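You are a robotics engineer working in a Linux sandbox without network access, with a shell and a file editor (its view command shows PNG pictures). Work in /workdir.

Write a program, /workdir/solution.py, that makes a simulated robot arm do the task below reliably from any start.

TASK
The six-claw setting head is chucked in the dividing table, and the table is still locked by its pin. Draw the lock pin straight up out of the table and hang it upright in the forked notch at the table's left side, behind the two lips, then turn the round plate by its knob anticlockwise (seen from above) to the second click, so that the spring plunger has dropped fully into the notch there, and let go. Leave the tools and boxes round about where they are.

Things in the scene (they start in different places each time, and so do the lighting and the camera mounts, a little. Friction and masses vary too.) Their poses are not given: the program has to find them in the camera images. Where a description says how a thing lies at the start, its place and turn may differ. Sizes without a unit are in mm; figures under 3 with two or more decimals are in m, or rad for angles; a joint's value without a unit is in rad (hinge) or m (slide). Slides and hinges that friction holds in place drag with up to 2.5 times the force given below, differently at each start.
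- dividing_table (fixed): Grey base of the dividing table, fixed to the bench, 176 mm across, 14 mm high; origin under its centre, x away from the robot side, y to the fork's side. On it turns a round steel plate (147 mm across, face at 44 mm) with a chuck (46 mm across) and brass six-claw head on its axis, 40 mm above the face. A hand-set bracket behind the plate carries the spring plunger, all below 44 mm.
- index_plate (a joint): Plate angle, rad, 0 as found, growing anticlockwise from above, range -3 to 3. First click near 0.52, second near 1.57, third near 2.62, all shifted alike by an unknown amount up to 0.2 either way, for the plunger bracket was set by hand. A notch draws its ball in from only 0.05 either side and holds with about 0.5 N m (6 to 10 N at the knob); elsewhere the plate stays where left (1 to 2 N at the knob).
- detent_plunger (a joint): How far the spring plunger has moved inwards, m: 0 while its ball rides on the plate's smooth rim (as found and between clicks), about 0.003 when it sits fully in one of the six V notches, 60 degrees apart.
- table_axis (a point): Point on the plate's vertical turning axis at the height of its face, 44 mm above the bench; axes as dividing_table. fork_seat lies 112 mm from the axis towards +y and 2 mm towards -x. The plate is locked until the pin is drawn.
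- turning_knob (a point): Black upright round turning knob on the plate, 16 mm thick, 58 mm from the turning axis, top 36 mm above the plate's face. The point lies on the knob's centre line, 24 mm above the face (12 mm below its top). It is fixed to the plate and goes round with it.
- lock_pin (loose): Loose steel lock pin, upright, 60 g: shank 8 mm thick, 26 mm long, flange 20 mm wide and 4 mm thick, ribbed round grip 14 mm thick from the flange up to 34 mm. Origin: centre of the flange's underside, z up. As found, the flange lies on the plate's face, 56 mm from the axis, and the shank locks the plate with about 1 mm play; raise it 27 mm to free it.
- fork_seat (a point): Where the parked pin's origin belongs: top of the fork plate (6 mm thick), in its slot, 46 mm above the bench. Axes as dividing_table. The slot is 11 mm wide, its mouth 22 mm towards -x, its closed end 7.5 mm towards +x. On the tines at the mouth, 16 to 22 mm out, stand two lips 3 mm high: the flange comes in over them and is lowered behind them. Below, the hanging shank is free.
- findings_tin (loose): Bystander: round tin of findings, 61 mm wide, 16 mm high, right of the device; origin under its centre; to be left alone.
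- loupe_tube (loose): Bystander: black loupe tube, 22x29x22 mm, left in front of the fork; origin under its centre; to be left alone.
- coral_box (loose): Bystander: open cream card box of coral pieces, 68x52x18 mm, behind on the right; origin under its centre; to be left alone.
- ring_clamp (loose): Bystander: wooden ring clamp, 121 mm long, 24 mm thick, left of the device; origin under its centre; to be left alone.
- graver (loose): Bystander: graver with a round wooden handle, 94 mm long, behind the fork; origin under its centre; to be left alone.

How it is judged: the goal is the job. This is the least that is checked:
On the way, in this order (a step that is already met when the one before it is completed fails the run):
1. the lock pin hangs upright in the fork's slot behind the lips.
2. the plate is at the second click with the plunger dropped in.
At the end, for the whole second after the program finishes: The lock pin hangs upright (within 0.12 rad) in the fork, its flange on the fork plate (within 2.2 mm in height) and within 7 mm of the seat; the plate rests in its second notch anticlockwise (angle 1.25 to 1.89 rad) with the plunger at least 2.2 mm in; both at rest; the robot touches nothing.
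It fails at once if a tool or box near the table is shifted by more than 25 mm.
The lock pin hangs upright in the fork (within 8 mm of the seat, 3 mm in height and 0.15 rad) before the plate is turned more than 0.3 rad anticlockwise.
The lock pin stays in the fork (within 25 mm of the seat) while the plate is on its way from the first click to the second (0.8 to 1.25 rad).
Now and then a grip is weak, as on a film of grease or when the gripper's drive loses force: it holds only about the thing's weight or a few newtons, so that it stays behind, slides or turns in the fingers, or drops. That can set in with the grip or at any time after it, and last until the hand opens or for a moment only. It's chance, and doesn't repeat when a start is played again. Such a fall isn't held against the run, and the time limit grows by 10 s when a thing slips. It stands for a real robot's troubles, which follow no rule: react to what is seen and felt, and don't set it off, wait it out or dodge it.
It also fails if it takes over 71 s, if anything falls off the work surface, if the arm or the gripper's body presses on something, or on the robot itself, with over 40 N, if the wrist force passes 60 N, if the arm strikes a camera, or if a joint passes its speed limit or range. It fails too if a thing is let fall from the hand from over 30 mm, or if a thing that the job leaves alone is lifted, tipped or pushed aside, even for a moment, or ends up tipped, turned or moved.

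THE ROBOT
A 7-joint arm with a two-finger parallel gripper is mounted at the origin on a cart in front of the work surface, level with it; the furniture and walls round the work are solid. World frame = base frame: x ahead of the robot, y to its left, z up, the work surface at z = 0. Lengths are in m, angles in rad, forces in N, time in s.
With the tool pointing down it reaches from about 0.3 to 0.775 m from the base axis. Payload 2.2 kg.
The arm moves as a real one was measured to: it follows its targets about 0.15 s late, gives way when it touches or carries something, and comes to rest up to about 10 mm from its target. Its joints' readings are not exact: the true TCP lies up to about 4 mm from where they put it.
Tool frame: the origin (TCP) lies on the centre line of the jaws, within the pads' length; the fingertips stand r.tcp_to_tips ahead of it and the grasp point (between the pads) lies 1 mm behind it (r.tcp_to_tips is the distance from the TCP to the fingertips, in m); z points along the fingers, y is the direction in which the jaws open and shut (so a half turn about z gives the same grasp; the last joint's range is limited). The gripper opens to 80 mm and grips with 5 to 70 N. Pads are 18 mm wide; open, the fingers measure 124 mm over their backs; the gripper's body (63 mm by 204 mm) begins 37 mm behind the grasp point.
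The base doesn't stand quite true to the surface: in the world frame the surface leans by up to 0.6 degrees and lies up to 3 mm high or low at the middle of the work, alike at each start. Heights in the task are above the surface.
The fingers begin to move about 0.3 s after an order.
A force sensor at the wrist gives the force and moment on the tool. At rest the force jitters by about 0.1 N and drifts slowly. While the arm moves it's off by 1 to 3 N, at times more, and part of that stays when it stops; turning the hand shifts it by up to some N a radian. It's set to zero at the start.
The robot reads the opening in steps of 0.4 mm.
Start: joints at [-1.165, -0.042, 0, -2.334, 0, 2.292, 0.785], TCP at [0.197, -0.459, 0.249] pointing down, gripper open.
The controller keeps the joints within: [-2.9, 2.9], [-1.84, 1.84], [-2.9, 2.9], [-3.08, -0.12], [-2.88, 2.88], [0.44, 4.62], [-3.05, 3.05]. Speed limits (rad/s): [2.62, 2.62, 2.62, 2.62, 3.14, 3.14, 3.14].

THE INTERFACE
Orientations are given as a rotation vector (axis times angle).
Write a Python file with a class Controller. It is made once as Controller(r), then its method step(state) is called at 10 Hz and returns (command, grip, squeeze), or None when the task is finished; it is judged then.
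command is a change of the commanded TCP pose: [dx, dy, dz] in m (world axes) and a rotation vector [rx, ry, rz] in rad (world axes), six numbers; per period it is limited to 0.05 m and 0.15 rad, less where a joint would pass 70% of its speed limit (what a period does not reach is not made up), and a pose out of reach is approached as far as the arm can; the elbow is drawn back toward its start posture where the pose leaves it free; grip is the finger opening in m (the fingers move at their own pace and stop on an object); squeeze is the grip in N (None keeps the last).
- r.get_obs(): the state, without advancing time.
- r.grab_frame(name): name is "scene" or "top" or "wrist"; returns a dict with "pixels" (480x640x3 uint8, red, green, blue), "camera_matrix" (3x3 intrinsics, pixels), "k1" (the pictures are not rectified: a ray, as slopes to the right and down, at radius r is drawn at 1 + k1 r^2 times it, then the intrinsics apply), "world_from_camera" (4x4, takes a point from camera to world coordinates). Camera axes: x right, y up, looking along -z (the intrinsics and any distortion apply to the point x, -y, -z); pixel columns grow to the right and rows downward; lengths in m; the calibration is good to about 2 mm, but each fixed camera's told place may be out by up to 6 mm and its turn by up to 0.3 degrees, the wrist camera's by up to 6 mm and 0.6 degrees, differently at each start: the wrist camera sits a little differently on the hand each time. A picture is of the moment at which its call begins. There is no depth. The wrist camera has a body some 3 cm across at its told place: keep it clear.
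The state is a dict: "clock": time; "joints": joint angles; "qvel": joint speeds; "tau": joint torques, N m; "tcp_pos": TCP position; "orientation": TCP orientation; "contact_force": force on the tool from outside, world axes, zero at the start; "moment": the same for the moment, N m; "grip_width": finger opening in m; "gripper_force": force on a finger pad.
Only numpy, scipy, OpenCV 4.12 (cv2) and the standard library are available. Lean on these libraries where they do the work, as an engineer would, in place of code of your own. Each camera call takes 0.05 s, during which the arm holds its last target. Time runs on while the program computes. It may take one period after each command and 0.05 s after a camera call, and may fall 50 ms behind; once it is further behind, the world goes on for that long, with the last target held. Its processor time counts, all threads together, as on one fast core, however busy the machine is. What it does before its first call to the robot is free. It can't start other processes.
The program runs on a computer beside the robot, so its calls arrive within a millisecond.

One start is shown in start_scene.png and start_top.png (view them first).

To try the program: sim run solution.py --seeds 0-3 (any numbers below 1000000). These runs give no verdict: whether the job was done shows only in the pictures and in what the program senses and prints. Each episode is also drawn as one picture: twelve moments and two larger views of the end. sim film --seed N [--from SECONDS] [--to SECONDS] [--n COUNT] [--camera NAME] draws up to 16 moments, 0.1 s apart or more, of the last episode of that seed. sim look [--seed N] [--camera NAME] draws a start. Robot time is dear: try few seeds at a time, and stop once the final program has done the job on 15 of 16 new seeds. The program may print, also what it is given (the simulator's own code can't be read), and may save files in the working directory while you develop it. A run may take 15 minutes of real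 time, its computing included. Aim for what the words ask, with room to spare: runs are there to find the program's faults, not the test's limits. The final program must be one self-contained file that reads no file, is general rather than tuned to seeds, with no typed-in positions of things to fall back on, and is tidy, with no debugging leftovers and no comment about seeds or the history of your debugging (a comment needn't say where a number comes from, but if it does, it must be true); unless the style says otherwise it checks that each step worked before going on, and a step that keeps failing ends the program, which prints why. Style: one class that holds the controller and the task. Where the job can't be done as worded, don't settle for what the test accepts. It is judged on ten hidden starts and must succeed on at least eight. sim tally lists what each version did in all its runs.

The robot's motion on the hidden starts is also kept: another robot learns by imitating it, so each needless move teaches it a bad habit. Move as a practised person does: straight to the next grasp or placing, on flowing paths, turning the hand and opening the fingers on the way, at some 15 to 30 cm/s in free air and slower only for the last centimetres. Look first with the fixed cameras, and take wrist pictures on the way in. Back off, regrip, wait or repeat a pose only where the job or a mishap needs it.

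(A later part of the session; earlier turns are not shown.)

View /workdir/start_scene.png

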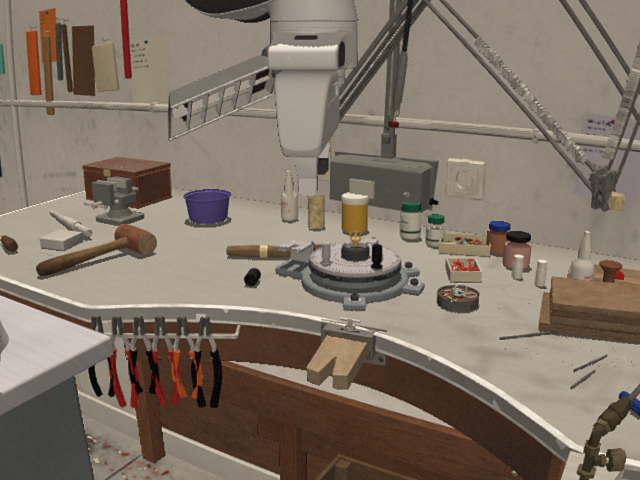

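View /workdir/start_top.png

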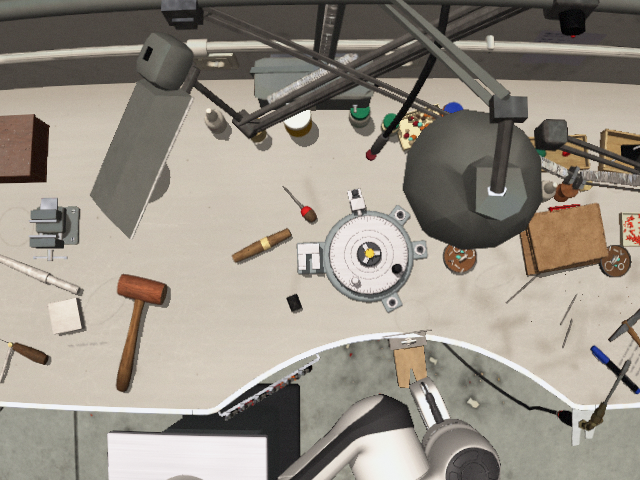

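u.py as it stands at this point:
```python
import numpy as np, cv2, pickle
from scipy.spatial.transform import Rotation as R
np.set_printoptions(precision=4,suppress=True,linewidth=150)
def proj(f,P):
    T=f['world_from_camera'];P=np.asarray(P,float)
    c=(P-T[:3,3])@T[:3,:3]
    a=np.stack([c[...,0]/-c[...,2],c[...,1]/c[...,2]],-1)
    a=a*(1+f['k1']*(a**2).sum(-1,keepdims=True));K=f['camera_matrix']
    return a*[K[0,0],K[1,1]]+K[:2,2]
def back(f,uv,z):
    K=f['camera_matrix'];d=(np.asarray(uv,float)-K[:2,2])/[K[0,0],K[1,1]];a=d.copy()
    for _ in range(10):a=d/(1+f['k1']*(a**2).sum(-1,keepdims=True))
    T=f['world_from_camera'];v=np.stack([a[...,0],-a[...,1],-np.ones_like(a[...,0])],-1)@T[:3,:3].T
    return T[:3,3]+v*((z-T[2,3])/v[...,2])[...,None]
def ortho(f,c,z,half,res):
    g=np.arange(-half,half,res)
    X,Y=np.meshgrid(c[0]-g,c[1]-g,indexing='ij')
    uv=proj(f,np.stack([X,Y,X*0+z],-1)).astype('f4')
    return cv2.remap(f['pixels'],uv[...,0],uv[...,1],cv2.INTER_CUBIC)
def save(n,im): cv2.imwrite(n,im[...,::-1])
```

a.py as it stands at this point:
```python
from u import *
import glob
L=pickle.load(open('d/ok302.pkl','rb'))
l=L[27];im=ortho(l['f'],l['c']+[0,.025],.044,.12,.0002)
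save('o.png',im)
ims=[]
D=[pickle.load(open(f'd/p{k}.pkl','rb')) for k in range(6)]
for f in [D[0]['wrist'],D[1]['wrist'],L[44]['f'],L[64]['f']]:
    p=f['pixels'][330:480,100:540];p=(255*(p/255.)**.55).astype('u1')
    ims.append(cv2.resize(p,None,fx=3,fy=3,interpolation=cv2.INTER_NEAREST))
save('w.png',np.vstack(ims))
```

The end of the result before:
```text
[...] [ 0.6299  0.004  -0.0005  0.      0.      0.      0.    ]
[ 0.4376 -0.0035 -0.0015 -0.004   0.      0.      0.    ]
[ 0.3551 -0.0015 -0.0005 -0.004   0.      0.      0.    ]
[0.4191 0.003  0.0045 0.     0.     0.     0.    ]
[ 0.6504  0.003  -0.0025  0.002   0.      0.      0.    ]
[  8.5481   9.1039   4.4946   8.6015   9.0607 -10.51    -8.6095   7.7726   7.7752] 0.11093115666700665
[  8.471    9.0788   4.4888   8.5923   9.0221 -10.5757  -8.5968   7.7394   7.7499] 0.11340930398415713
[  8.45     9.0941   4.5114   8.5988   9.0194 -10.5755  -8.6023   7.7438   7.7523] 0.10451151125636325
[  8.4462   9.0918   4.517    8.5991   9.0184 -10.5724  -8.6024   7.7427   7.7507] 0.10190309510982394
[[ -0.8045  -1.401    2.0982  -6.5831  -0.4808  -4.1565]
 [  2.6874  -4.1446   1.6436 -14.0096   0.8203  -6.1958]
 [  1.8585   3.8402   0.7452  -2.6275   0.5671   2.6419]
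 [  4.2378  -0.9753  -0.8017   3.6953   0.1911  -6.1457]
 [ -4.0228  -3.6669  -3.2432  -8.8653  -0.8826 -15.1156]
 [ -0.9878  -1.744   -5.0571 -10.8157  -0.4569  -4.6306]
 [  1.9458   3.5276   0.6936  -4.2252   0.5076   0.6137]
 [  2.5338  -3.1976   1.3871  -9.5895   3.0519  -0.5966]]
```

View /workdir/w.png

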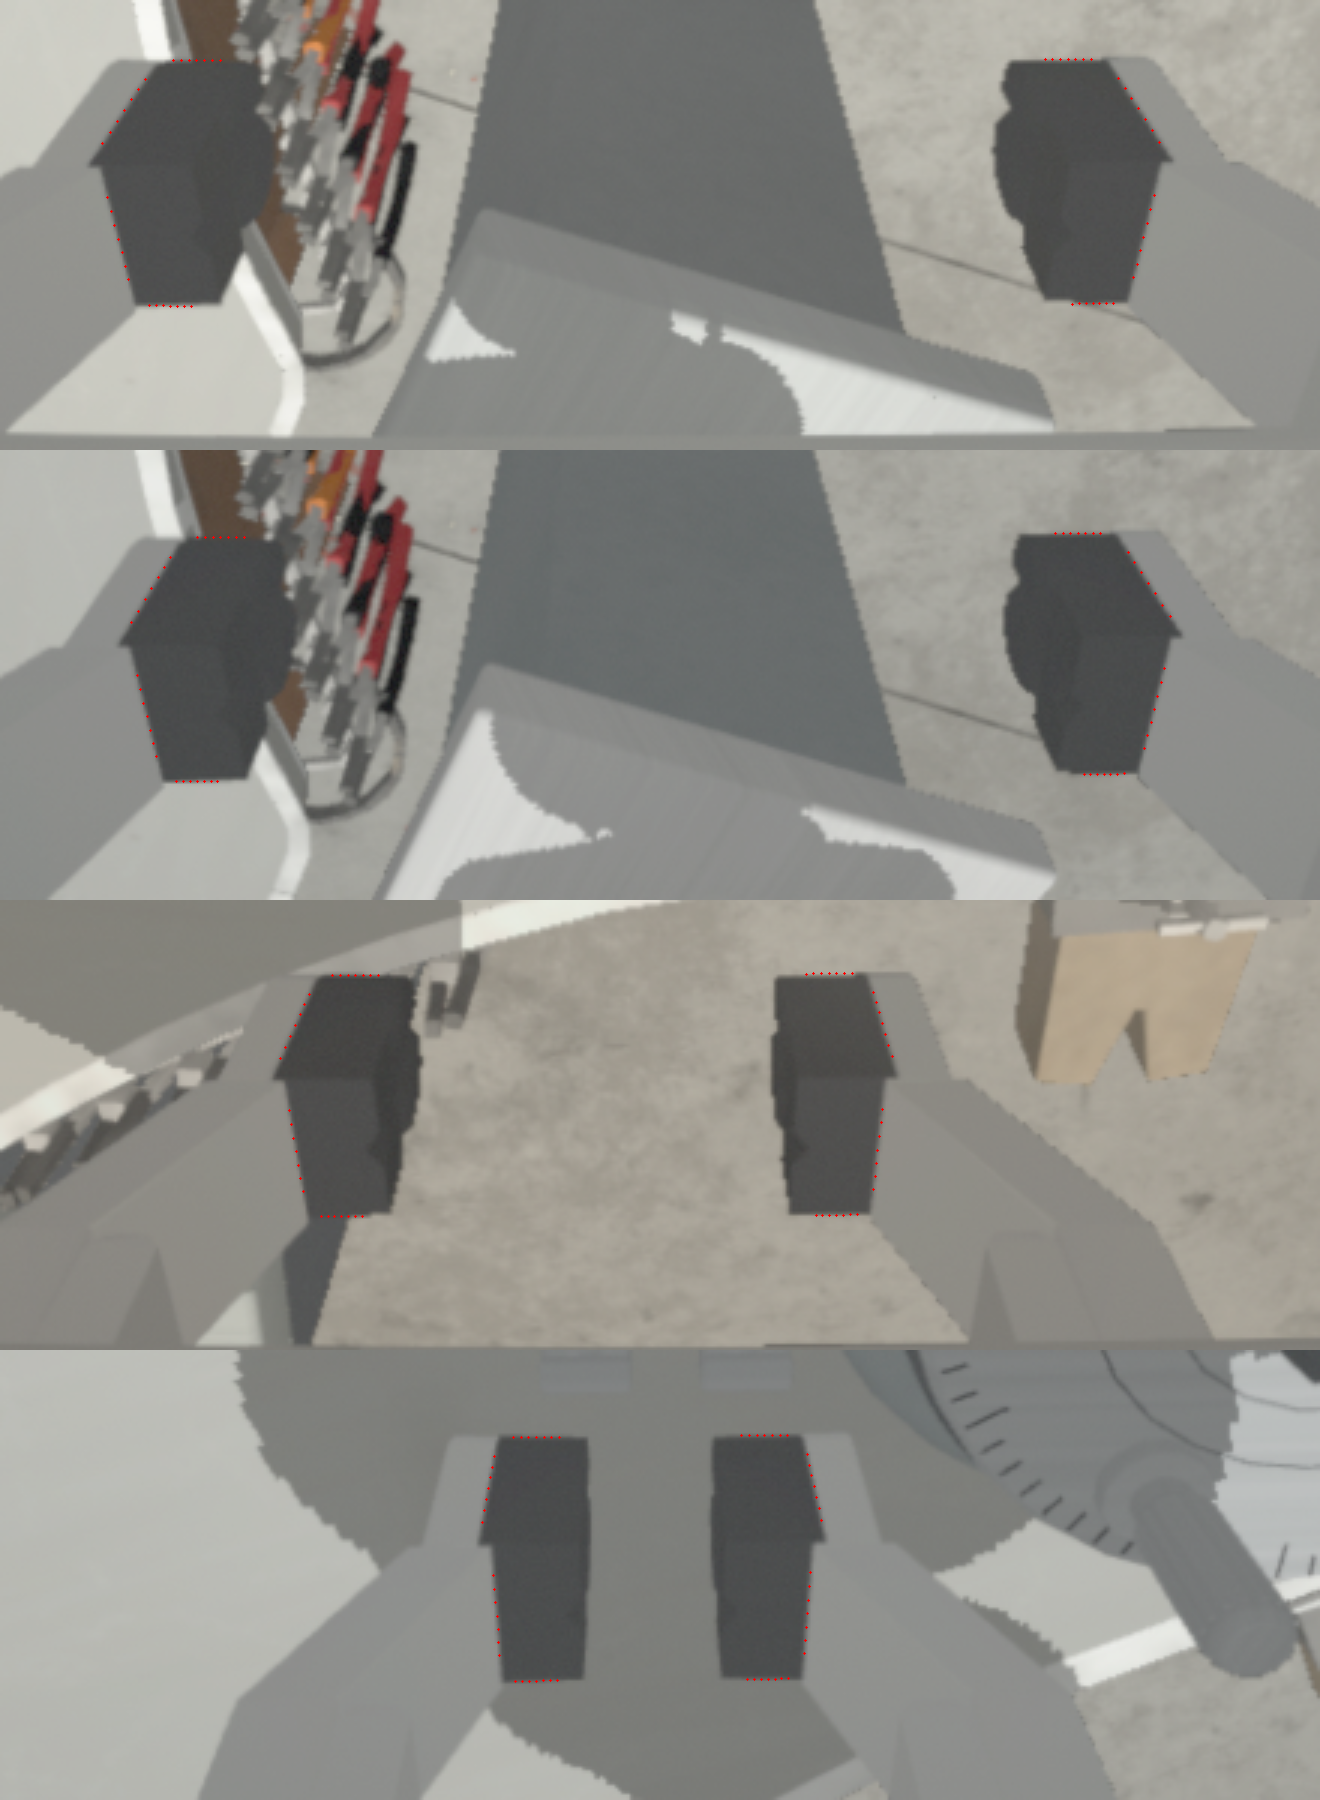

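```bash
cd /workdir; cat > solution.py <<'E'
"""Park the dividing table's lock pin in its fork, then index the plate to the second click."""
import cv2
import numpy as np
from scipy.optimize import least_squares
from scipy.spatial.transform import Rotation

MM = 1e-3
FACE = 44 * MM
RINGS = (33.8 * MM, 45.75 * MM)
TICK_PITCH = np.radians(5)
TICK_RADII = (68 * MM, 70 * MM)
PIN_BEARING, PIN_RADIUS = np.radians(150), 56 * MM
KNOB_BEARING, KNOB_RADIUS = np.radians(240), 58 * MM
SEAT = np.array([-2, 112, 2]) * MM
PAD_EDGES = np.array([[[8.45, 1.0, 4.52], [8.45, 9.09, 4.52]],
                      [[8.45, 9.09, 4.52], [8.6, 9.02, -10.57]],
                      [[8.6, 7.75, -10.57], [-8.6, 7.75, -10.57]],
                      [[-8.6, 7.75, -10.57], [-8.6, 1.0, -10.57]]]) * MM
OPENING = 36 * MM
LAG = 0.25


class Controller:
    def __init__(self, r):
        self.r = r
        self.script = self.task()

    def step(self, state):
        self.state = state
        try:
            return next(self.script, None)
        except RuntimeError as why:
            print("Stopped:", why)
            return None

    # ---- geometry
    @staticmethod
    def pose(position, rotvec=(0, 0, 0)):
        matrix = np.eye(4)
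        matrix[:3, :3] = Rotation.from_rotvec(rotvec).as_matrix()
        matrix[:3, 3] = position
        return matrix

    @staticmethod
    def apply(pose, points):
        return np.asarray(points) @ pose[:3, :3].T + pose[:3, 3]

    @staticmethod
    def yaw(pose):
        return np.arctan2(pose[1, 0], pose[0, 0])

    @staticmethod
    def wrap(angle):
        return (angle + np.pi) % (2 * np.pi) - np.pi

    @staticmethod
    def polar(radius, bearing, z=0.0):
        return np.stack(np.broadcast_arrays(radius * np.cos(bearing), radius * np.sin(bearing), z), -1)

    def tool(self, state=None):
        state = state or self.state
        return self.pose(state["tcp_pos"], state["orientation"])

    # ---- pictures
    def picture(self, name):
        state = self.r.get_obs()
        frame = dict(self.r.grab_frame(name))
        frame["grey"] = np.log(cv2.cvtColor(frame["pixels"], cv2.COLOR_RGB2GRAY).astype(np.float32) + 8)
        frame["tool"], frame["width"] = self.tool(state), state["grip_width"]
        if name == "wrist" and self.mount is not None:
            frame["world_from_camera"] = frame["tool"] @ self.mount
        return frame

    def project(self, frame, points, pose=np.eye(4)):
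        ray = self.apply(np.linalg.solve(frame["world_from_camera"], pose), points)
        slope = ray[..., :2] / ray[..., 2:] * [-1, 1]
        slope = slope * (1 + frame["k1"] * (slope ** 2).sum(-1, keepdims=True))
        matrix = frame["camera_matrix"]
        return slope * matrix.diagonal()[:2] + matrix[:2, 2]

    @staticmethod
    def sample(image, pixels):
        flat = pixels.reshape(-1, pixels.shape[-2], 2).astype(np.float32)
        values = cv2.remap(image, flat, None, cv2.INTER_CUBIC)
        return values.reshape(pixels.shape[:-1] + image.shape[2:])

    def plan_view(self, frame, image, pose, half):
        """The image laid flat on the xy plane of pose, at 1 mm a pixel: columns along x, rows along y."""
        x, y = np.meshgrid(*[np.arange(-half, half + 1) * MM] * 2)
        return self.sample(image, self.project(frame, np.stack([x, y, 0 * x], -1), pose))

    def find_table(self):
        frame = self.picture("top")
        camera = frame["world_from_camera"]
        height, half, size = FACE + 20 * MM, 300, 46
        middle = camera[:3, 3] + camera[:3, 2] * (height - camera[2, 3]) / camera[2, 2]
        view = self.plan_view(frame, frame["pixels"], self.pose(middle), half).astype(np.float32)
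        radius = np.hypot(*np.mgrid[-size:size + 1, -size:size + 1])
        chuck = cv2.matchTemplate(view.mean(2), np.float32((radius < 9) | (radius > 23)), cv2.TM_CCOEFF_NORMED)
        brass = cv2.blur(np.clip(view[..., :2].min(2) - view[..., 2], 0, 80) / 80, (9, 9))
        _, score, _, spot = cv2.minMaxLoc(chuck * brass[size:-size, size:-size])
        if score < 0.25:
            raise RuntimeError("the top camera does not show the dividing table")
        table = self.pose([*(middle[:2] + (np.array(spot) + size - half) * MM), FACE])
        return table @ self.pose([0, 0, 0], [0, 0, self.knob_turn(frame, table, 1.0)])

    def knob_turn(self, frame, plate, reach):
        """The turn of the plate that puts the knob's outline on the darkest pixels."""
        turns = np.arange(-reach, reach, 0.005)
        knobs = self.polar(KNOB_RADIUS, KNOB_BEARING + turns[:, None], np.array([12, 20, 28]) * MM)
        rim = self.polar(7 * MM, np.arange(12) * np.pi / 6)
        points = (knobs[:, :, None] + rim).reshape(len(turns), -1, 3)
        shade = self.sample(cv2.GaussianBlur(frame["grey"], (0, 0), 1.5), self.project(frame, points, plate))
        return turns[shade.mean(1).argmin()]

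    def pad_points(self, width):
        ends = np.concatenate([PAD_EDGES + [0, width / 2, 0], (PAD_EDGES[:, ::-1] + [0, width / 2, 0]) * [1, -1, 1]])
        along = ends[:, 1:] - ends[:, :1]
        points = ends[:, :1] + along * np.linspace(0.2, 0.8, 7)[:, None]
        return points.reshape(-1, 3), np.broadcast_to(along, points.shape).reshape(-1, 3)

    def normals(self, frame, points, along, pose):
        pixels = self.project(frame, points, pose)
        tangent = self.project(frame, points + 0.01 * along, pose) - pixels
        return pixels, tangent[:, ::-1] * [1, -1] / np.linalg.norm(tangent, axis=1, keepdims=True)

    def calibrate_mount(self, frames):
        """Where the wrist camera really sits on the hand, from the outlines of the black pads."""
        pads = [self.pad_points(frame["width"]) for frame in frames]
        told = self.told_mount
        views = lambda x: [dict(frame, world_from_camera=self.pose(x[:3], x[3:]) @ told) for frame in frames]
        images = [np.minimum(frame["grey"], np.log(80)).astype(np.float32) for frame in frames]
        contrast = lambda image, pixels, normal: self.sample(image, pixels + normal) - self.sample(image, pixels - normal)

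        grid = np.mgrid[-9:9.1:0.6, -9:9.1:0.6, -8:8.1:2].reshape(3, -1).T * MM
        view = views(np.zeros(6))[0]
        _, normal = self.normals(view, *pads[0], np.eye(4))
        scores = contrast(images[0], self.project(view, pads[0][0] - grid[:, None]), 2 * normal).mean(1)
        x = np.r_[grid[scores.argmax()], 0, 0, 0]
        for reach in (3, 1.5):
            found = []
            for view, pad, image in zip(views(x), pads, images):
                pixels, normal = self.normals(view, *pad, np.eye(4))
                line = pixels[:, None] + np.arange(-reach, reach, 0.1)[:, None] * normal[:, None]
                edge = contrast(np.exp(view["grey"]), line, 0.7 * normal[:, None])
                found.append((line[np.arange(len(line)), edge.argmax(1)], normal * (edge.max(1) > 8)[:, None]))
            misfit = lambda x: np.concatenate(
                [((self.project(view, pad[0]) - edge) * normal).sum(1) / 0.6
                 for view, pad, (edge, normal) in zip(views(x), pads, found)] + [x / 0.004])
            x = least_squares(misfit, x, loss="soft_l1", x_scale=MM, ftol=1e-4).x
        self.mount = self.pose(x[:3], x[3:]) @ told
        return x

    def engraving(self, frame):
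        lines = cv2.morphologyEx(frame["grey"], cv2.MORPH_BLACKHAT, np.ones((7, 7), np.uint8))
        return cv2.GaussianBlur(np.minimum(lines, 0.8), (0, 0), 0.8)

    def centre_plate(self, frame, lines, plate):
        half, size = 80, 52
        view = cv2.GaussianBlur(np.minimum(self.plan_view(frame, lines, plate, half), 0.2), (0, 0), 1.0)
        radius = np.hypot(*np.mgrid[-size:size + 1, -size:size + 1])
        matches = []
        for scale in (0.95, 0.975, 1.0, 1.025, 1.05):
            offset = np.min([abs(radius - scale * ring / MM) for ring in RINGS], 0)
            rings = np.exp(-offset ** 2 / 2) - np.exp(-offset ** 2 / 18) / 3
            _, score, _, spot = cv2.minMaxLoc(cv2.matchTemplate(view, np.float32(rings), cv2.TM_CCORR))
            matches.append((score / scale, scale, spot))
        _, scale, spot = max(matches)
        centre = self.apply(plate, np.r_[np.array(spot) + size - half, 0] * MM)
        eye = frame["world_from_camera"][:3, 3]
        plate = plate.copy()
        plate[:3, 3] = eye + (centre - eye) / scale
        return plate

    def fit_plate(self, frame, plate, search=0.0):
        """The plate's pose from its engraved rings and ticks, or None if too little of them is seen."""
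        lines = self.engraving(frame)
        if search:
            plate = self.centre_plate(frame, lines, plate)
            plate = plate @ self.pose([0, 0, 0], [0, 0, self.knob_turn(frame, plate, search)])
        bearings = np.arange(72) * TICK_PITCH
        points = np.concatenate([self.polar(radius, bearings) for radius in RINGS + TICK_RADII])
        along = np.concatenate([self.polar(1, bearings + np.pi / 2)] * 2 + [self.polar(1, bearings)] * 2)
        x = np.zeros(6)
        moved = lambda x: plate @ self.pose(x[:3], x[3:])
        for reach in (5, 3, 1.5):
            pixels, normal = self.normals(frame, points, along, moved(x))
            offsets = np.arange(-reach, reach + 0.01, 0.125)
            line = pixels[:, None] + offsets[:, None] * normal[:, None]
            ridge = self.sample(lines, line)
            best = ridge.argmax(1)
            seen = (ridge.max(1) > 0.08) & (best > 0) & (best < len(offsets) - 1)
            seen &= (abs(pixels - [320, 240]) < [314, 234]).all(1)
            found = line[np.arange(len(line)), best][seen]
            if seen.sum() < 60:
                return None
            misfit = lambda x: np.r_[((self.project(frame, points[seen], moved(x)) - found) * normal[seen]).sum(1)
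                                     / (reach / 3), x / [0.005, 0.005, 0.005, 0.01, 0.01, 0.05]]
            fit = least_squares(misfit, x, loss="cauchy", x_scale=MM, ftol=1e-4)
            x = fit.x
        good = np.flatnonzero(seen)[abs(fit.fun[:-6]) < 1.5]
        self.quality = (int((good < 144).sum()), int((good >= 144).sum()), int(seen.sum()))
        if (good < 144).sum() < 40 or (good >= 144).sum() < 24:
            return None
        return moved(x)
E
cat > a.py <<'E'
from u import *
import time,solution as S
class Rb:
    def get_obs(s):return s.st
    def grab_frame(s,n):return s.f[n]
def mk():
    r=Rb();S.Controller.task=lambda s:None;c=S.Controller(r);c.mount=None;return r,c
for k,fn in((2,'d/ok302.pkl'),(1,'d/ok393.pkl')):
    r,c=mk();d=pickle.load(open(f'd/p{k}.pkl','rb'));r.st=d['st'];r.f=d
    t=time.process_time();T=c.find_table();print(T[:3,3],c.yaw(T),time.process_time()-t)
    f0=c.picture('wrist');c.told_mount=np.linalg.solve(f0['tool'],f0['world_from_camera'])
    t=time.process_time();print(c.calibrate_mount([f0])*1e3,time.process_time()-t)
    L=pickle.load(open(fn,'rb'))
    def get(i):r.st=L[i]['st'];r.f={'wrist':L[i]['f']};return c.picture('wrist')
    t=time.process_time();print(c.calibrate_mount([f0,get(12),get(20)])*1e3,time.process_time()-t)
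    P=T
    for i in list(range(8,20))+[27,32,34,44,50,52,54,64,70]:
        f=get(i);t=time.process_time();Q=c.fit_plate(f,T if i<20 else P,.15 if i<20 else 0);t=time.process_time()-t
        if Q is None:print(i,None);continue
        P=Q;print(i,f['tool'][:3,3].round(3),(P[:3,3]*1e3).round(2),R.from_matrix(P[:3,:3]).as_euler('xyz').round(4),c.quality,round(t,3))
        if i==44:
            a=np.radians(np.arange(0,60,1.25));ln=c.engraving(f)
            for r0 in S.RINGS:
                o=np.arange(-1.5,1.5,.02)*1e-3;v=c.sample(ln,c.project(f,c.polar(r0+o,a[:,None]),P));print(((r0+o[v.argmax(1)])*1e3).round(1))
            save(f'o{k}.png',np.hstack([c.sample(g['pixels'],c.project(g,np.stack([*np.mgrid[.04:-.04:-.0001,.14:.08:-.0001],np.zeros((800,600))+.002],-1),c.fit_plate(g,P))) for g in (f,get(64))]))
E
python3 a.py
```

View /workdir/o2.png

```text
[ 0.4677 -0.3021  0.044 ] 0.09000000000000098 0.11419235100000003
[ 1.9014  3.8271  0.7943 -3.2001  0.0458  2.0471] 0.10954517800000008
[ 1.9861  3.8522  0.7394 -2.6387 -0.898   1.7217] 0.09977517400000013
8 [ 0.26  -0.403  0.222] [ 473.08 -310.96   44.92] [ 0.0046 -0.0085  0.0809] (55, 71, 132) 0.03
9 [ 0.281 -0.385  0.213] [ 472.99 -311.2    44.8 ] [ 0.0057 -0.0083  0.0812] (86, 66, 154) 0.031
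10 [ 0.303 -0.366  0.203] [ 472.96 -311.43   44.65] [ 0.0055 -0.0081  0.0816] (97, 69, 168) 0.029
11 [ 0.326 -0.347  0.193] [ 472.88 -311.77   44.7 ] [ 0.0038 -0.0078  0.0813] (90, 85, 177) 0.029
12 [ 0.347 -0.329  0.183] [ 472.86 -312.05   44.61] [ 0.004  -0.0071  0.0812] (96, 83, 180) 0.028
13 [ 0.365 -0.311  0.174] [ 472.83 -312.37   44.62] [ 0.0055 -0.0056  0.0812] (106, 83, 190) 0.028
14 [ 0.381 -0.298  0.167] [ 472.82 -312.59   44.63] [ 0.0044 -0.0013  0.0812] (128, 87, 216) 0.026
15 [ 0.394 -0.287  0.161] [ 472.8  -312.75   44.68] [ 0.0022 -0.0043  0.0812] (143, 97, 241) 0.026
16 [ 0.403 -0.281  0.157] [ 472.81 -312.91   44.69] [ 0.0034 -0.0046  0.0813] (143, 105, 249) 0.025
17 [ 0.409 -0.277  0.154] [ 472.8  -312.97   44.65] [ 0.0017 -0.006   0.0814] (143, 116, 259) 0.028
18 [ 0.412 -0.275  0.153] [ 472.8  -313.01   44.69] [ 0.0028 -0.0049  0.0812] (143, 123, 267) 0.027
19 [ 0.413 -0.274  0.153] [ 472.81 -313.     44.69] [ 0.002  -0.0061  0.0815] (143, 129, 273) 0.027
27 [ 0.413 -0.275  0.152] [ 472.81 -313.     44.71] [ 0.0028 -0.0056  0.0812] (143, 127, 271) 0.013
32 [ 0.413 -0.275  0.142] [ 472.83 -313.01   44.76] [ 0.0033 -0.0065  0.0813] (143, 119, 263) 0.014
34 [ 0.413 -0.275  0.118] [ 472.92 -313.11   44.9 ] [ 0.003  -0.0062  0.0813] (142, 110, 253) 0.015
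44 [ 0.413 -0.275  0.102] [ 472.96 -313.13   44.96] [ 0.0029 -0.0065  0.0814] (139, 105, 245) 0.014
[33.9 33.9 33.7 33.7 33.7 33.6 33.6 33.6 33.6 33.6 33.6 33.7 33.8 33.9 34.  33.9 33.8 33.7 33.6 33.6 33.6 33.6 33.7 33.7 33.7 33.7 33.8 33.9 34.
 33.9 33.8 33.7 33.7 33.7 33.7 33.6 33.7 33.7 33.8 33.8 33.9 34.  33.9 33.8 33.7 33.7 33.6 33.6]
[46.  45.9 45.8 45.8 45.7 45.7 45.7 45.7 45.8 45.8 45.9 46.  45.9 45.9 45.8 45.7 45.7 45.7 45.7 45.7 45.8 45.9 46.  45.9 45.8 45.7 45.7 45.7 45.7
 45.7 45.8 45.8 45.9 46.  45.9 45.9 45.8 45.7 45.7 45.7 45.7 45.7 45.8 45.8 45.9 45.9 45.8 45.8]
Traceback (most recent call last):
  File "/workdir/a.py", line 25, in <module>
    save(f'o{k}.png',np.hstack([c.sample(g['pixels'],c.project(g,np.stack([*np.mgrid[.04:-.04:-.0001,.14:.08:-.0001],np.zeros((800,600))+.002],-1),c.fit_plate(g,P))) for g in (f,get(64))]))
                                                                 ~~~~~~~~^^^^^^^^^^^^^^^^^^^^^^^^^^^^^^^^^^^^^^^^^^^^^^^^^^^^^^^^^^^^^^^^^^^^^^^^^
ValueError: all input arrays must have the same shape
```

```text
The path /workdir/o2.png does not exist. Please provide a valid path.
```

```bash
cd /workdir; sed -i 's/np.mgrid\[.04:-.04:-.0001,.14:.08:-.0001\]/np.mgrid[.04:-.04:800j,.142:.082:600j]/; s/^            for r0 in S.RINGS/            for r0 in []/' a.py; python3 a.py | tail -36; python3 -c "
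import cv2,numpy as np
im=np.hstack([cv2.imread('o2.png'),cv2.imread('o1.png')[:,:600]])
for x in(0,600,1200):
  for d in(-55,55):im[::4,x+300+d]=(0,0,255)
for y in (420-75,420+160,420+220):im[y,::4]=(0,0,255)
cv2.imwrite('o.png',im)"
```

View /workdir/o.png

```text
17 [ 0.409 -0.277  0.154] [ 472.8  -312.97   44.65] [ 0.0017 -0.006   0.0814] (143, 116, 259) 0.029
18 [ 0.412 -0.275  0.153] [ 472.8  -313.01   44.69] [ 0.0028 -0.0049  0.0812] (143, 123, 267) 0.029
19 [ 0.413 -0.274  0.153] [ 472.81 -313.     44.69] [ 0.002  -0.0061  0.0815] (143, 129, 273) 0.029
27 [ 0.413 -0.275  0.152] [ 472.81 -313.     44.71] [ 0.0028 -0.0056  0.0812] (143, 127, 271) 0.014
32 [ 0.413 -0.275  0.142] [ 472.83 -313.01   44.76] [ 0.0033 -0.0065  0.0813] (143, 119, 263) 0.015
34 [ 0.413 -0.275  0.118] [ 472.92 -313.11   44.9 ] [ 0.003  -0.0062  0.0813] (142, 110, 253) 0.015
44 [ 0.413 -0.275  0.102] [ 472.96 -313.13   44.96] [ 0.0029 -0.0065  0.0814] (139, 105, 245) 0.015
50 [ 0.42  -0.264  0.102] [ 473.02 -313.16   44.96] [ 0.0023 -0.0059  0.0814] (136, 118, 256) 0.013
52 [ 0.435 -0.237  0.101] [ 473.1  -313.34   45.03] [ 0.0022 -0.0059  0.0812] (128, 106, 234) 0.013
54 [ 0.448 -0.206  0.1  ] [ 473.2  -313.45   45.06] [ 0.0029 -0.0066  0.0811] (105, 89, 197) 0.014
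64 [ 0.455 -0.191  0.1  ] [ 473.3  -313.5    45.04] [ 0.0029 -0.0065  0.0811] (91, 80, 173) 0.013
70 [ 0.455 -0.19   0.1  ] [ 473.3  -313.51   45.03] [ 0.0027 -0.0063  0.0809] (89, 80, 172) 0.012
[ 0.4807 -0.3936  0.044 ] -0.3349999999999994 0.07283229599999963
[ 2.8046 -2.3587  1.7039 -9.4343  0.1467 -0.8744] 0.07230625499999999
[ 2.7962 -2.3468  1.6443 -9.6299  0.7557 -0.4048] 0.08586219599999989
8 [ 0.267 -0.422  0.223] [ 478.01 -395.52   44.54] [ 0.0063 -0.0069 -0.3345] (90, 63, 157) 0.026
9 [ 0.29  -0.41   0.213] [ 478.02 -395.72   44.53] [ 0.0068 -0.0081 -0.3346] (106, 68, 179) 0.03
10 [ 0.315 -0.397  0.203] [ 477.9  -396.05   44.64] [ 0.007  -0.0064 -0.3346] (100, 87, 188) 0.027
11 [ 0.34  -0.386  0.194] [ 477.82 -396.29   44.63] [ 0.006  -0.0068 -0.3349] (102, 87, 191) 0.026
12 [ 0.364 -0.375  0.184] [ 477.75 -396.5    44.63] [ 0.0061 -0.0077 -0.3349] (113, 87, 201) 0.028
13 [ 0.386 -0.366  0.175] [ 477.67 -396.75   44.69] [ 0.0076 -0.003  -0.3346] (123, 91, 218) 0.027
14 [ 0.404 -0.359  0.167] [ 477.62 -396.92   44.84] [ 0.0043 -0.0062 -0.3347] (141, 95, 237) 0.028
15 [ 0.419 -0.353  0.161] [ 477.59 -397.06   44.85] [ 0.0043 -0.006  -0.3348] (141, 106, 250) 0.028
16 [ 0.43  -0.349  0.157] [ 477.56 -397.15   44.81] [ 0.0052 -0.005  -0.3349] (144, 118, 263) 0.029
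17 [ 0.437 -0.347  0.154] [ 477.52 -397.22   44.83] [ 0.005  -0.0064 -0.3348] (143, 133, 279) 0.029
18 [ 0.44  -0.346  0.153] [ 477.52 -397.24   44.82] [ 0.0052 -0.0061 -0.3348] (143, 133, 278) 0.03
19 [ 0.441 -0.346  0.153] [ 477.53 -397.23   44.84] [ 0.0049 -0.0063 -0.3347] (144, 134, 281) 0.028
27 [ 0.44  -0.347  0.152] [ 477.54 -397.22   44.88] [ 0.0059 -0.0063 -0.3348] (144, 135, 282) 0.014
32 [ 0.44  -0.348  0.141] [ 477.55 -397.21   44.9 ] [ 0.0049 -0.0065 -0.3346] (143, 134, 281) 0.013
34 [ 0.44  -0.347  0.118] [ 477.58 -397.3    45.11] [ 0.0052 -0.0071 -0.3347] (144, 115, 263) 0.014
44 [ 0.44  -0.348  0.102] [ 477.58 -397.29   45.12] [ 0.0048 -0.0068 -0.3347] (140, 113, 258) 0.013
50 [ 0.45  -0.339  0.104] [ 477.65 -397.35   45.15] [ 0.0047 -0.0065 -0.3347] (135, 131, 267) 0.016
52 [ 0.474 -0.318  0.104] [ 477.66 -397.6    45.19] [ 0.0049 -0.0063 -0.3348] (130, 118, 250) 0.016
54 [ 0.5   -0.297  0.103] [ 477.68 -397.8    45.24] [ 0.0043 -0.0066 -0.335 ] (116, 95, 213) 0.016
64 [ 0.514 -0.288  0.102] [ 477.72 -397.86   45.22] [ 0.0053 -0.0067 -0.335 ] (103, 89, 193) 0.014
70 [ 0.515 -0.286  0.102] [ 477.75 -397.86   45.28] [ 0.0045 -0.0064 -0.3351] (104, 88, 193) 0.014
```

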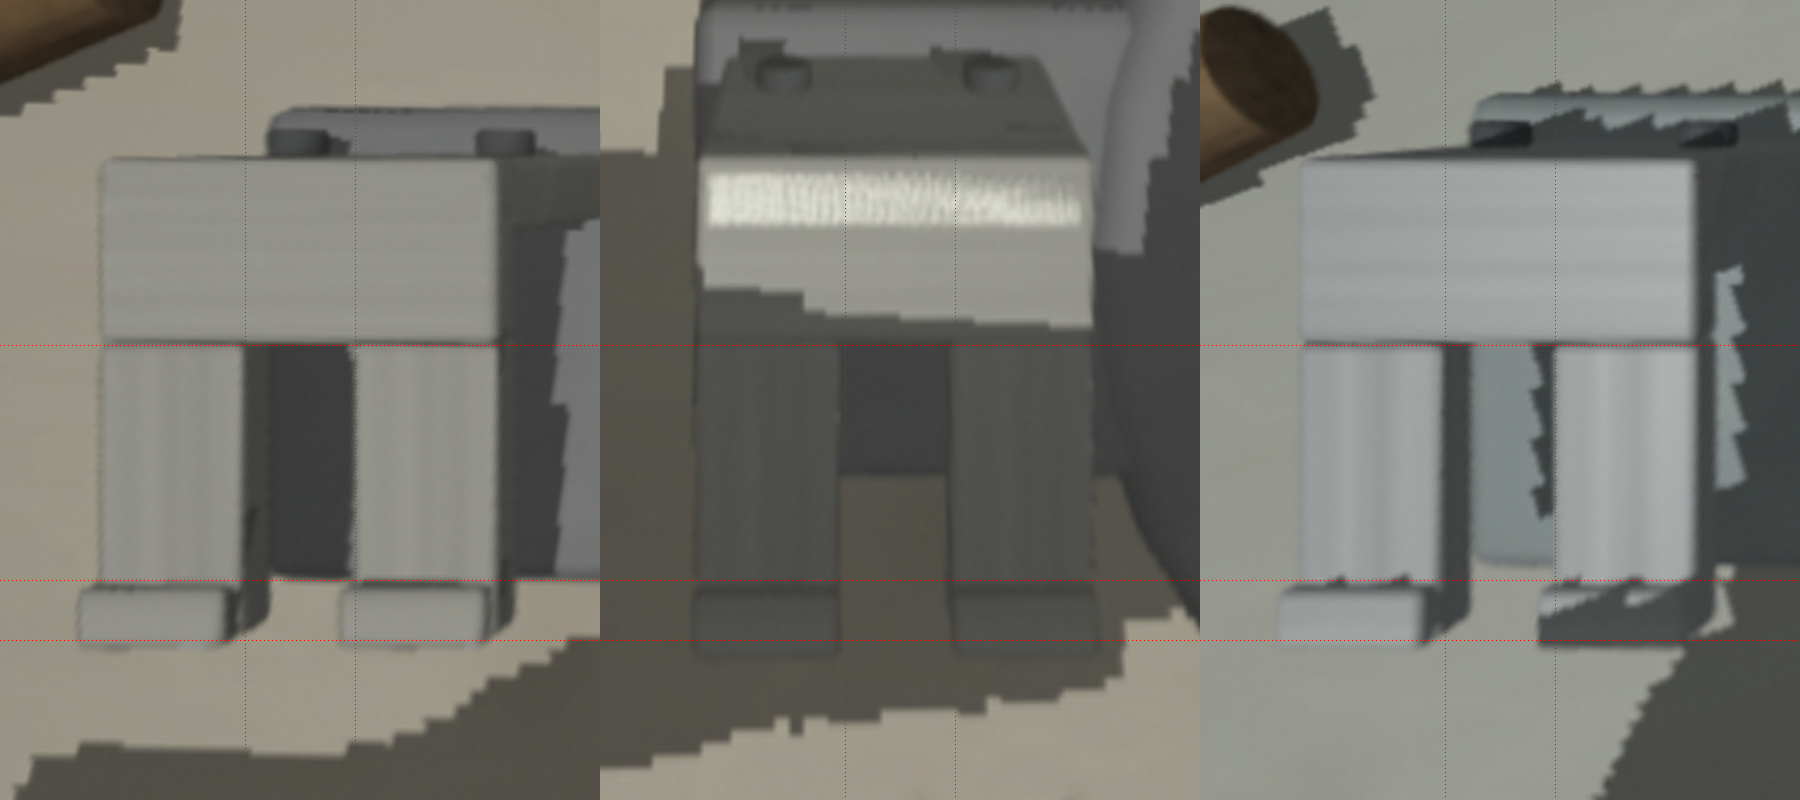

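```bash
cd /workdir; cat > dv.py <<'E'
from u import *
import time,solution as S
class Rb:
    def get_obs(s):return s.st
    def grab_frame(s,n):return s.f[n]
def mk():
    r=Rb();S.Controller.task=lambda s:None;c=S.Controller(r);c.mount=None;return r,c
E
cat > a.py <<'E'
from dv import *
rows=[]
for k,fn in((2,'d/ok302.pkl'),(1,'d/ok393.pkl')):
    r,c=mk();d=pickle.load(open(f'd/p{k}.pkl','rb'));r.st=d['st'];r.f=d
    T=c.find_table();top=c.picture('top')
    f0=c.picture('wrist');c.told_mount=np.linalg.solve(f0['tool'],f0['world_from_camera']);c.calibrate_mount([f0])
    L=pickle.load(open(fn,'rb'))
    def get(i):r.st=L[i]['st'];r.f={'wrist':L[i]['f']};return c.picture('wrist')
    P=c.fit_plate(get(20),T,.15);ims=[]
    a=np.radians({2:27,1:28}[k]);rot=c.pose([0,0,0],[0,0,a])
    for i in(-1,52,53,54,64):
        f=get(i) if i>0 else top
        if i>0:P=c.fit_plate(f,P)
        im=c.sample(f['pixels'],c.project(f,np.stack([*np.mgrid[.14:.06:800j,.018:-.018:360j],np.zeros((800,360))-.003],-1),(P if i>0 else T)@rot)).copy();im[::100,::4]=(255,0,0);im[::4,180]=(255,0,0);ims.append(im)
    rows.append(np.hstack(ims))
save('o.png',np.vstack(rows))
E
python3 a.py
```

View /workdir/o.png

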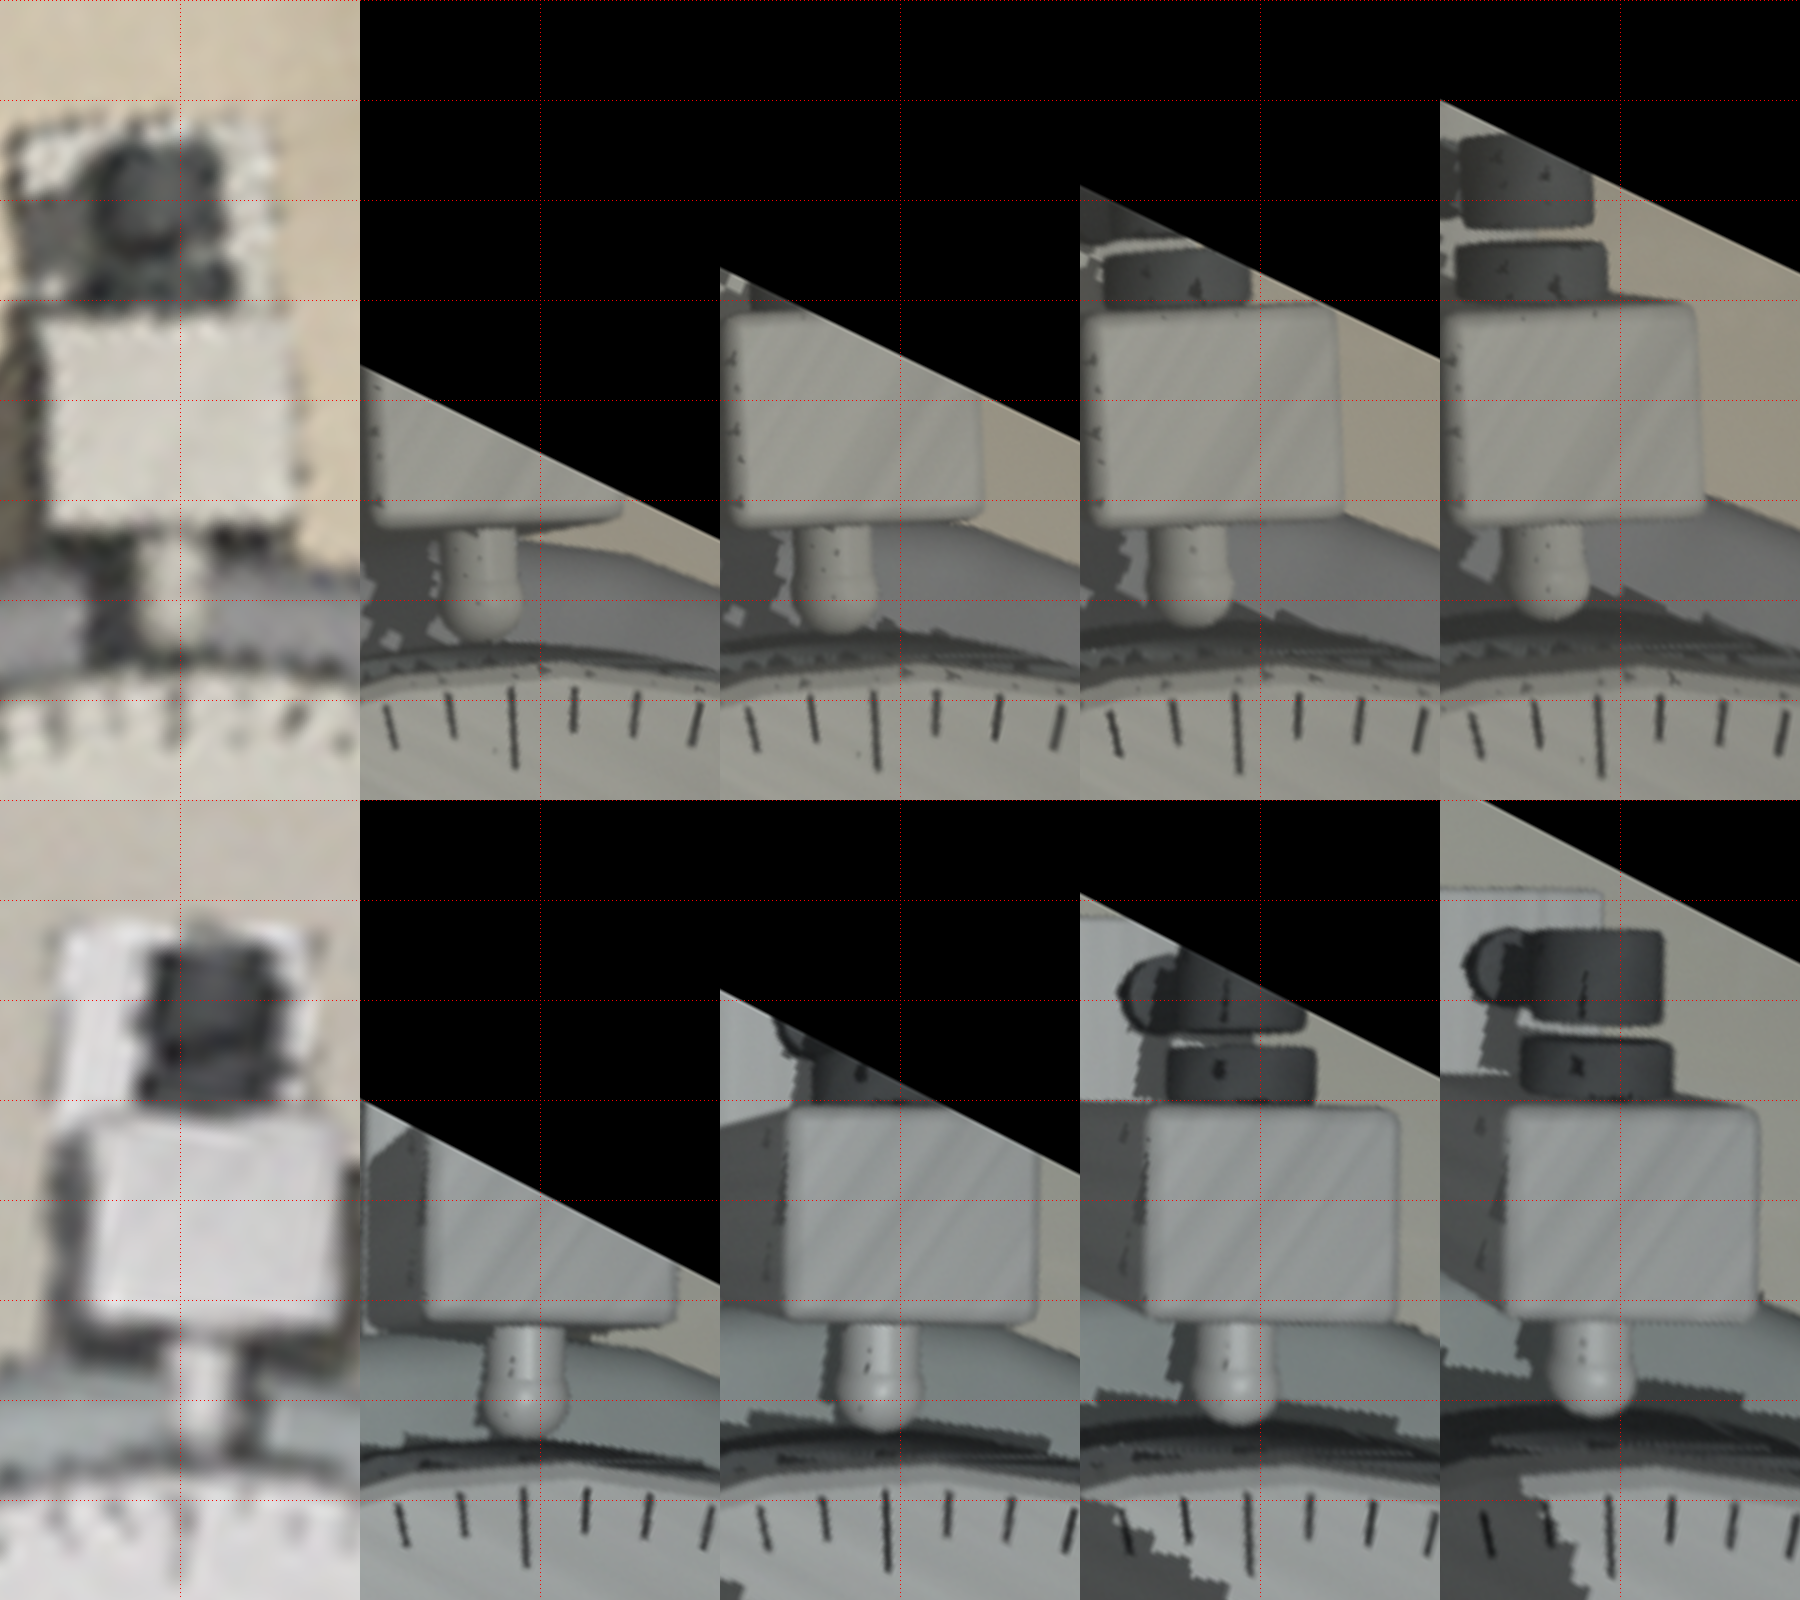

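```bash
cd /workdir; python3 - <<'E'
s=open('solution.py').read()
s=s.replace("        self.script = self.task()\n","        self.script = self.task()\n        self.mount = None\n        self.grip, self.squeeze = OPENING, 30\n")
s+='''
    def bracket_scores(self, frame, bearings):
        image = cv2.GaussianBlur(frame["grey"], (0, 0), 0.7)
        side, end = np.linspace(90, 108, 10), np.linspace(-10, 10, 6)
        outline = np.array([(x, y, 0, np.sign(y)) for y in (-12.5, 12.5) for x in side]
                           + [(x, y, np.sign(x - 99), 0) for x in (88, 110) for y in end]) * MM
        shade = []
        for shift in (-0.8, 0.8):
            x, y = (outline[:, :2] + shift * outline[:, 2:]).T
            points = self.polar(np.hypot(x, y), bearings[:, None] + np.arctan2(y, x), -3 * MM)
            shade.append(self.sample(image, self.project(frame, points, self.table)))
        return np.sqrt(np.minimum(abs(shade[0] - shade[1]), 0.5)).mean(1)

    # ---- motion
    def look(self, search=0.0, turned=None):
        frame = self.picture("wrist")
        guess = self.table @ self.pose([0, 0, 0], [0, 0, turned or 0])
        plate = self.fit_plate(frame, guess, search)
        if plate is None:
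            return None
        before = self.apply(self.table, self.ref[:3])
        if turned is not None:
            self.angle = self.wrap(self.yaw(plate) - self.yaw(self.table))
            plate = plate @ self.pose([0, 0, 0], [0, 0, -self.angle])
        self.table = plate
        self.blend += before - self.apply(self.table, self.ref[:3])
        return frame

    def hand(self):
        tool = np.linalg.solve(self.table, self.tool())
        return np.r_[tool[:3, 3], self.yaw(tool)]

    def path(self, *legs):
        origin, steps = self.ref.copy(), []
        goal = origin
        for target, start, duration in legs:
            target = np.array([old if new is None else new for old, new in zip(goal, target)])
            steps.append((target - goal, start, duration))
            goal = target
        for tick in range(1, round(10 * max(start + duration for _, start, duration in legs)) + 1):
            self.ref = origin.copy()
            for change, start, duration in steps:
                u = np.clip((tick / 10 - start) / duration, 0, 1)
                self.ref += change * u * u * (3 - 2 * u)
            yield tick

    def drive(self, gain=0.3):
        now = self.state["clock"]
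        times, orders = zip(*self.history)
        due = np.array([np.interp(now - LAG, times, column) for column in np.array(orders).T])
        self.trim += np.asarray(gain) * (due - self.coordinates(self.tool()) - self.trim)
        self.blend *= 0.6
        wanted = np.r_[self.apply(self.table, self.ref[:3]) + self.blend, 0, 0, self.yaw(self.table) + self.ref[3]]
        last = orders[-1]
        order = last + np.clip(wanted + self.trim - last, -np.array([.028] * 3 + [.02, .02, .145]), [.028] * 3 + [.02, .02, .145])
        self.history = self.history[-8:] + [(self.r.get_obs()["clock"], order)]
        turn = (self.attitude(order) * self.attitude(last).inv()).as_rotvec()
        return np.r_[order[:3] - last[:3], turn], self.grip, self.squeeze

    @staticmethod
    def attitude(coordinates):
        return Rotation.from_euler("XYZ", coordinates[3:]) * Rotation.from_euler("x", np.pi)

    @staticmethod
    def coordinates(tool):
        return np.r_[tool[:3, 3], Rotation.from_matrix(tool[:3, :3] * [1, -1, -1]).as_euler("XYZ")]

    def task(self):
        self.table = self.find_table()
        first = self.picture("wrist")
        self.told_mount = np.linalg.solve(first["tool"], first["world_from_camera"])
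        self.history = [(self.state["clock"], self.coordinates(self.tool()))]
        self.ref, self.trim, self.blend = self.hand(), np.zeros(6), np.zeros(3)
        pin = self.polar(PIN_RADIUS, PIN_BEARING)
        for tick in self.path(([*pin[:2], 0.065, 0], 0, 1.7), ([None, None, 0.023, None], 1.4, 1.0)):
            if tick == 2:
                self.calibrate_mount([first])
            if tick == 14:
                self.look(0.15)
            if tick == 20:
                self.look()
            yield self.drive()
        for _ in range(2):
            yield self.drive()
        self.look()
        self.grip = 0
        for _ in range(7):
            yield self.drive(0.3 if _ < 4 else 0)
        self.look(turned=0)
        hold = self.hand()[:3] - pin
        print("hold", hold, self.angle)
        hold[1] = 0
        above = SEAT + hold + [-0.001, 0, 0.034]
        for tick in self.path(([None, None, 0.023 + 0.038, None], 0, 0.7), ([*above, None], 0.6, 0.9)):
            if tick in (8, 14):
                self.look(turned=0)
            yield self.drive()
        for _ in range(6):
            yield self.drive()
        frame = self.look(turned=0)
        bearings = np.radians(20) + np.arange(-0.25, 0.25, 0.002)
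        scores = self.bracket_scores(frame, bearings)
        click = bearings[scores.argmax()] + np.radians(70)
        print("click", click, scores.max())
        for tick in self.path(([None, None, above[2] - 0.036, None], 0, 1.2)):
            yield self.drive([.3, .3, 0, .3, .3, .3])
        for _ in range(4):
            yield self.drive(0)
        self.look(turned=0)
        self.grip = OPENING
        for _ in range(5):
            yield self.drive(0)
        knob = self.polar(KNOB_RADIUS, KNOB_BEARING)
        heading = KNOB_BEARING - 2 * np.pi
        for tick in self.path(([None, None, 0.06, None], 0, 0.5), ([*knob[:2], None, None], 0.4, 1.6),
                              ([None, None, None, heading], 0.3, 2.2), ([None, None, 0.025, None], 2.0, 0.8)):
            if tick in (1, 4, 7, 12, 18, 24):
                self.look(turned=0)
            yield self.drive()
        for _ in range(2):
            yield self.drive()
        self.look(turned=0)
        self.grip = 0
        for _ in range(7):
            yield self.drive(0.3 if _ < 4 else 0)
        for tick in range(1, 46):
            u = min(tick / 40, 1)
            angle = (click + 0.05) * u * u * (3 - 2 * u)
            self.ref = np.r_[self.polar(KNOB_RADIUS, KNOB_BEARING + angle, 0.025), heading + angle]
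            yield self.drive(0)
        self.look(0.2, turned=click)
        print("angle held", self.angle)
        self.grip = OPENING
        for _ in range(5):
            yield self.drive(0)
        for tick in self.path(([None, None, 0.07, None], 0, 0.6)):
            if tick in (1, 6):
                self.look(0.2, turned=click)
                print("angle", self.angle)
            yield self.drive(0)
'''
open('solution.py','w').write(s)
E
cat > dev.py <<'E'
import sys,pickle,time,zlib; sys.path.insert(0,'/workdir')
import numpy as np
import solution
np.set_printoptions(precision=4,suppress=True)
class Controller(solution.Controller):
    def __init__(s,r):
        super().__init__(r);s.log=[];s.pics=[]
    def picture(s,name):
        f=super().picture(name);s.pics.append(dict({k:v for k,v in f.items() if k in('pixels','camera_matrix','k1','world_from_camera','tool','width')},name=name,t=s.state['clock'],table=getattr(s,'table',None)));return f
    def step(s,st):
        t=time.process_time();o=super().step(st)
        s.log.append(dict(st=st,cpu=time.process_time()-t,table=s.table.copy(),ref=s.ref.copy(),trim=s.trim.copy(),order=s.history[-1],hand=s.hand(),grip=s.grip))
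        if o is None:
            n='%03d_%03d'%(s.pics[1]['table'][0,3]*1e3,-s.pics[1]['table'][1,3]*1e3);print('log',n)
            pickle.dump((s.log,s.pics[:60]),open(f'/workdir/d/r{n}.pkl','wb'))
        return o
E
cat > show.py <<'E'
from u import *
import sys
L,P=pickle.load(open(f'd/r{sys.argv[1]}.pkl','rb'))
t0,t1=(float(sys.argv[2]),float(sys.argv[3])) if len(sys.argv)>2 else (0,99)
f=lambda v,k=1:' '.join('%6.1f'%(x*k) for x in v)
for l in L:
    st=l['st'];h=l['hand'];F=l['table'][:3,:3].T@st['contact_force'];b=np.arctan2(h[1],h[0])
    M=R.from_rotvec(st['orientation']).as_matrix()
    if t0<=st['clock']<=t1:print('%5.2f'%st['clock'],'ref',f(l['ref'][:3],1e3),'hand',f(h[:3],1e3),'%5.2f'%h[3],'tilt',f(M[:2,2],1e3),'trim',f(l['trim'][:3],1e3),'F',f(F),'w %4.1f %4.1f'%(st['grip_width']*1e3,st['gripper_force']),'a %5.3f Ft %5.1f'%((b-np.radians(240)+1)%(2*np.pi)-1,-F[0]*np.sin(b)+F[1]*np.cos(b)),'%.2f'%l['cpu'])
ims=[]
for p in P:
    if p['name']=='wrist' and t0<=p['t']<=t1:
        im=(255*(p['pixels']/255.)**.7).astype('u1');cv2.putText(im,'%.2f'%p['t'],(5,25),0,.8,(255,255,0),2);ims.append(im)
ims+=[ims[0]*0]*(-len(ims)%4)
save('w.png',np.vstack([np.hstack(ims[i:i+4]) for i in range(0,len(ims),4)]))
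E
sim run dev.py --seeds 0 | tee out; python3 show.py $(grep -o 'log .*' out | cut -c5-)
```

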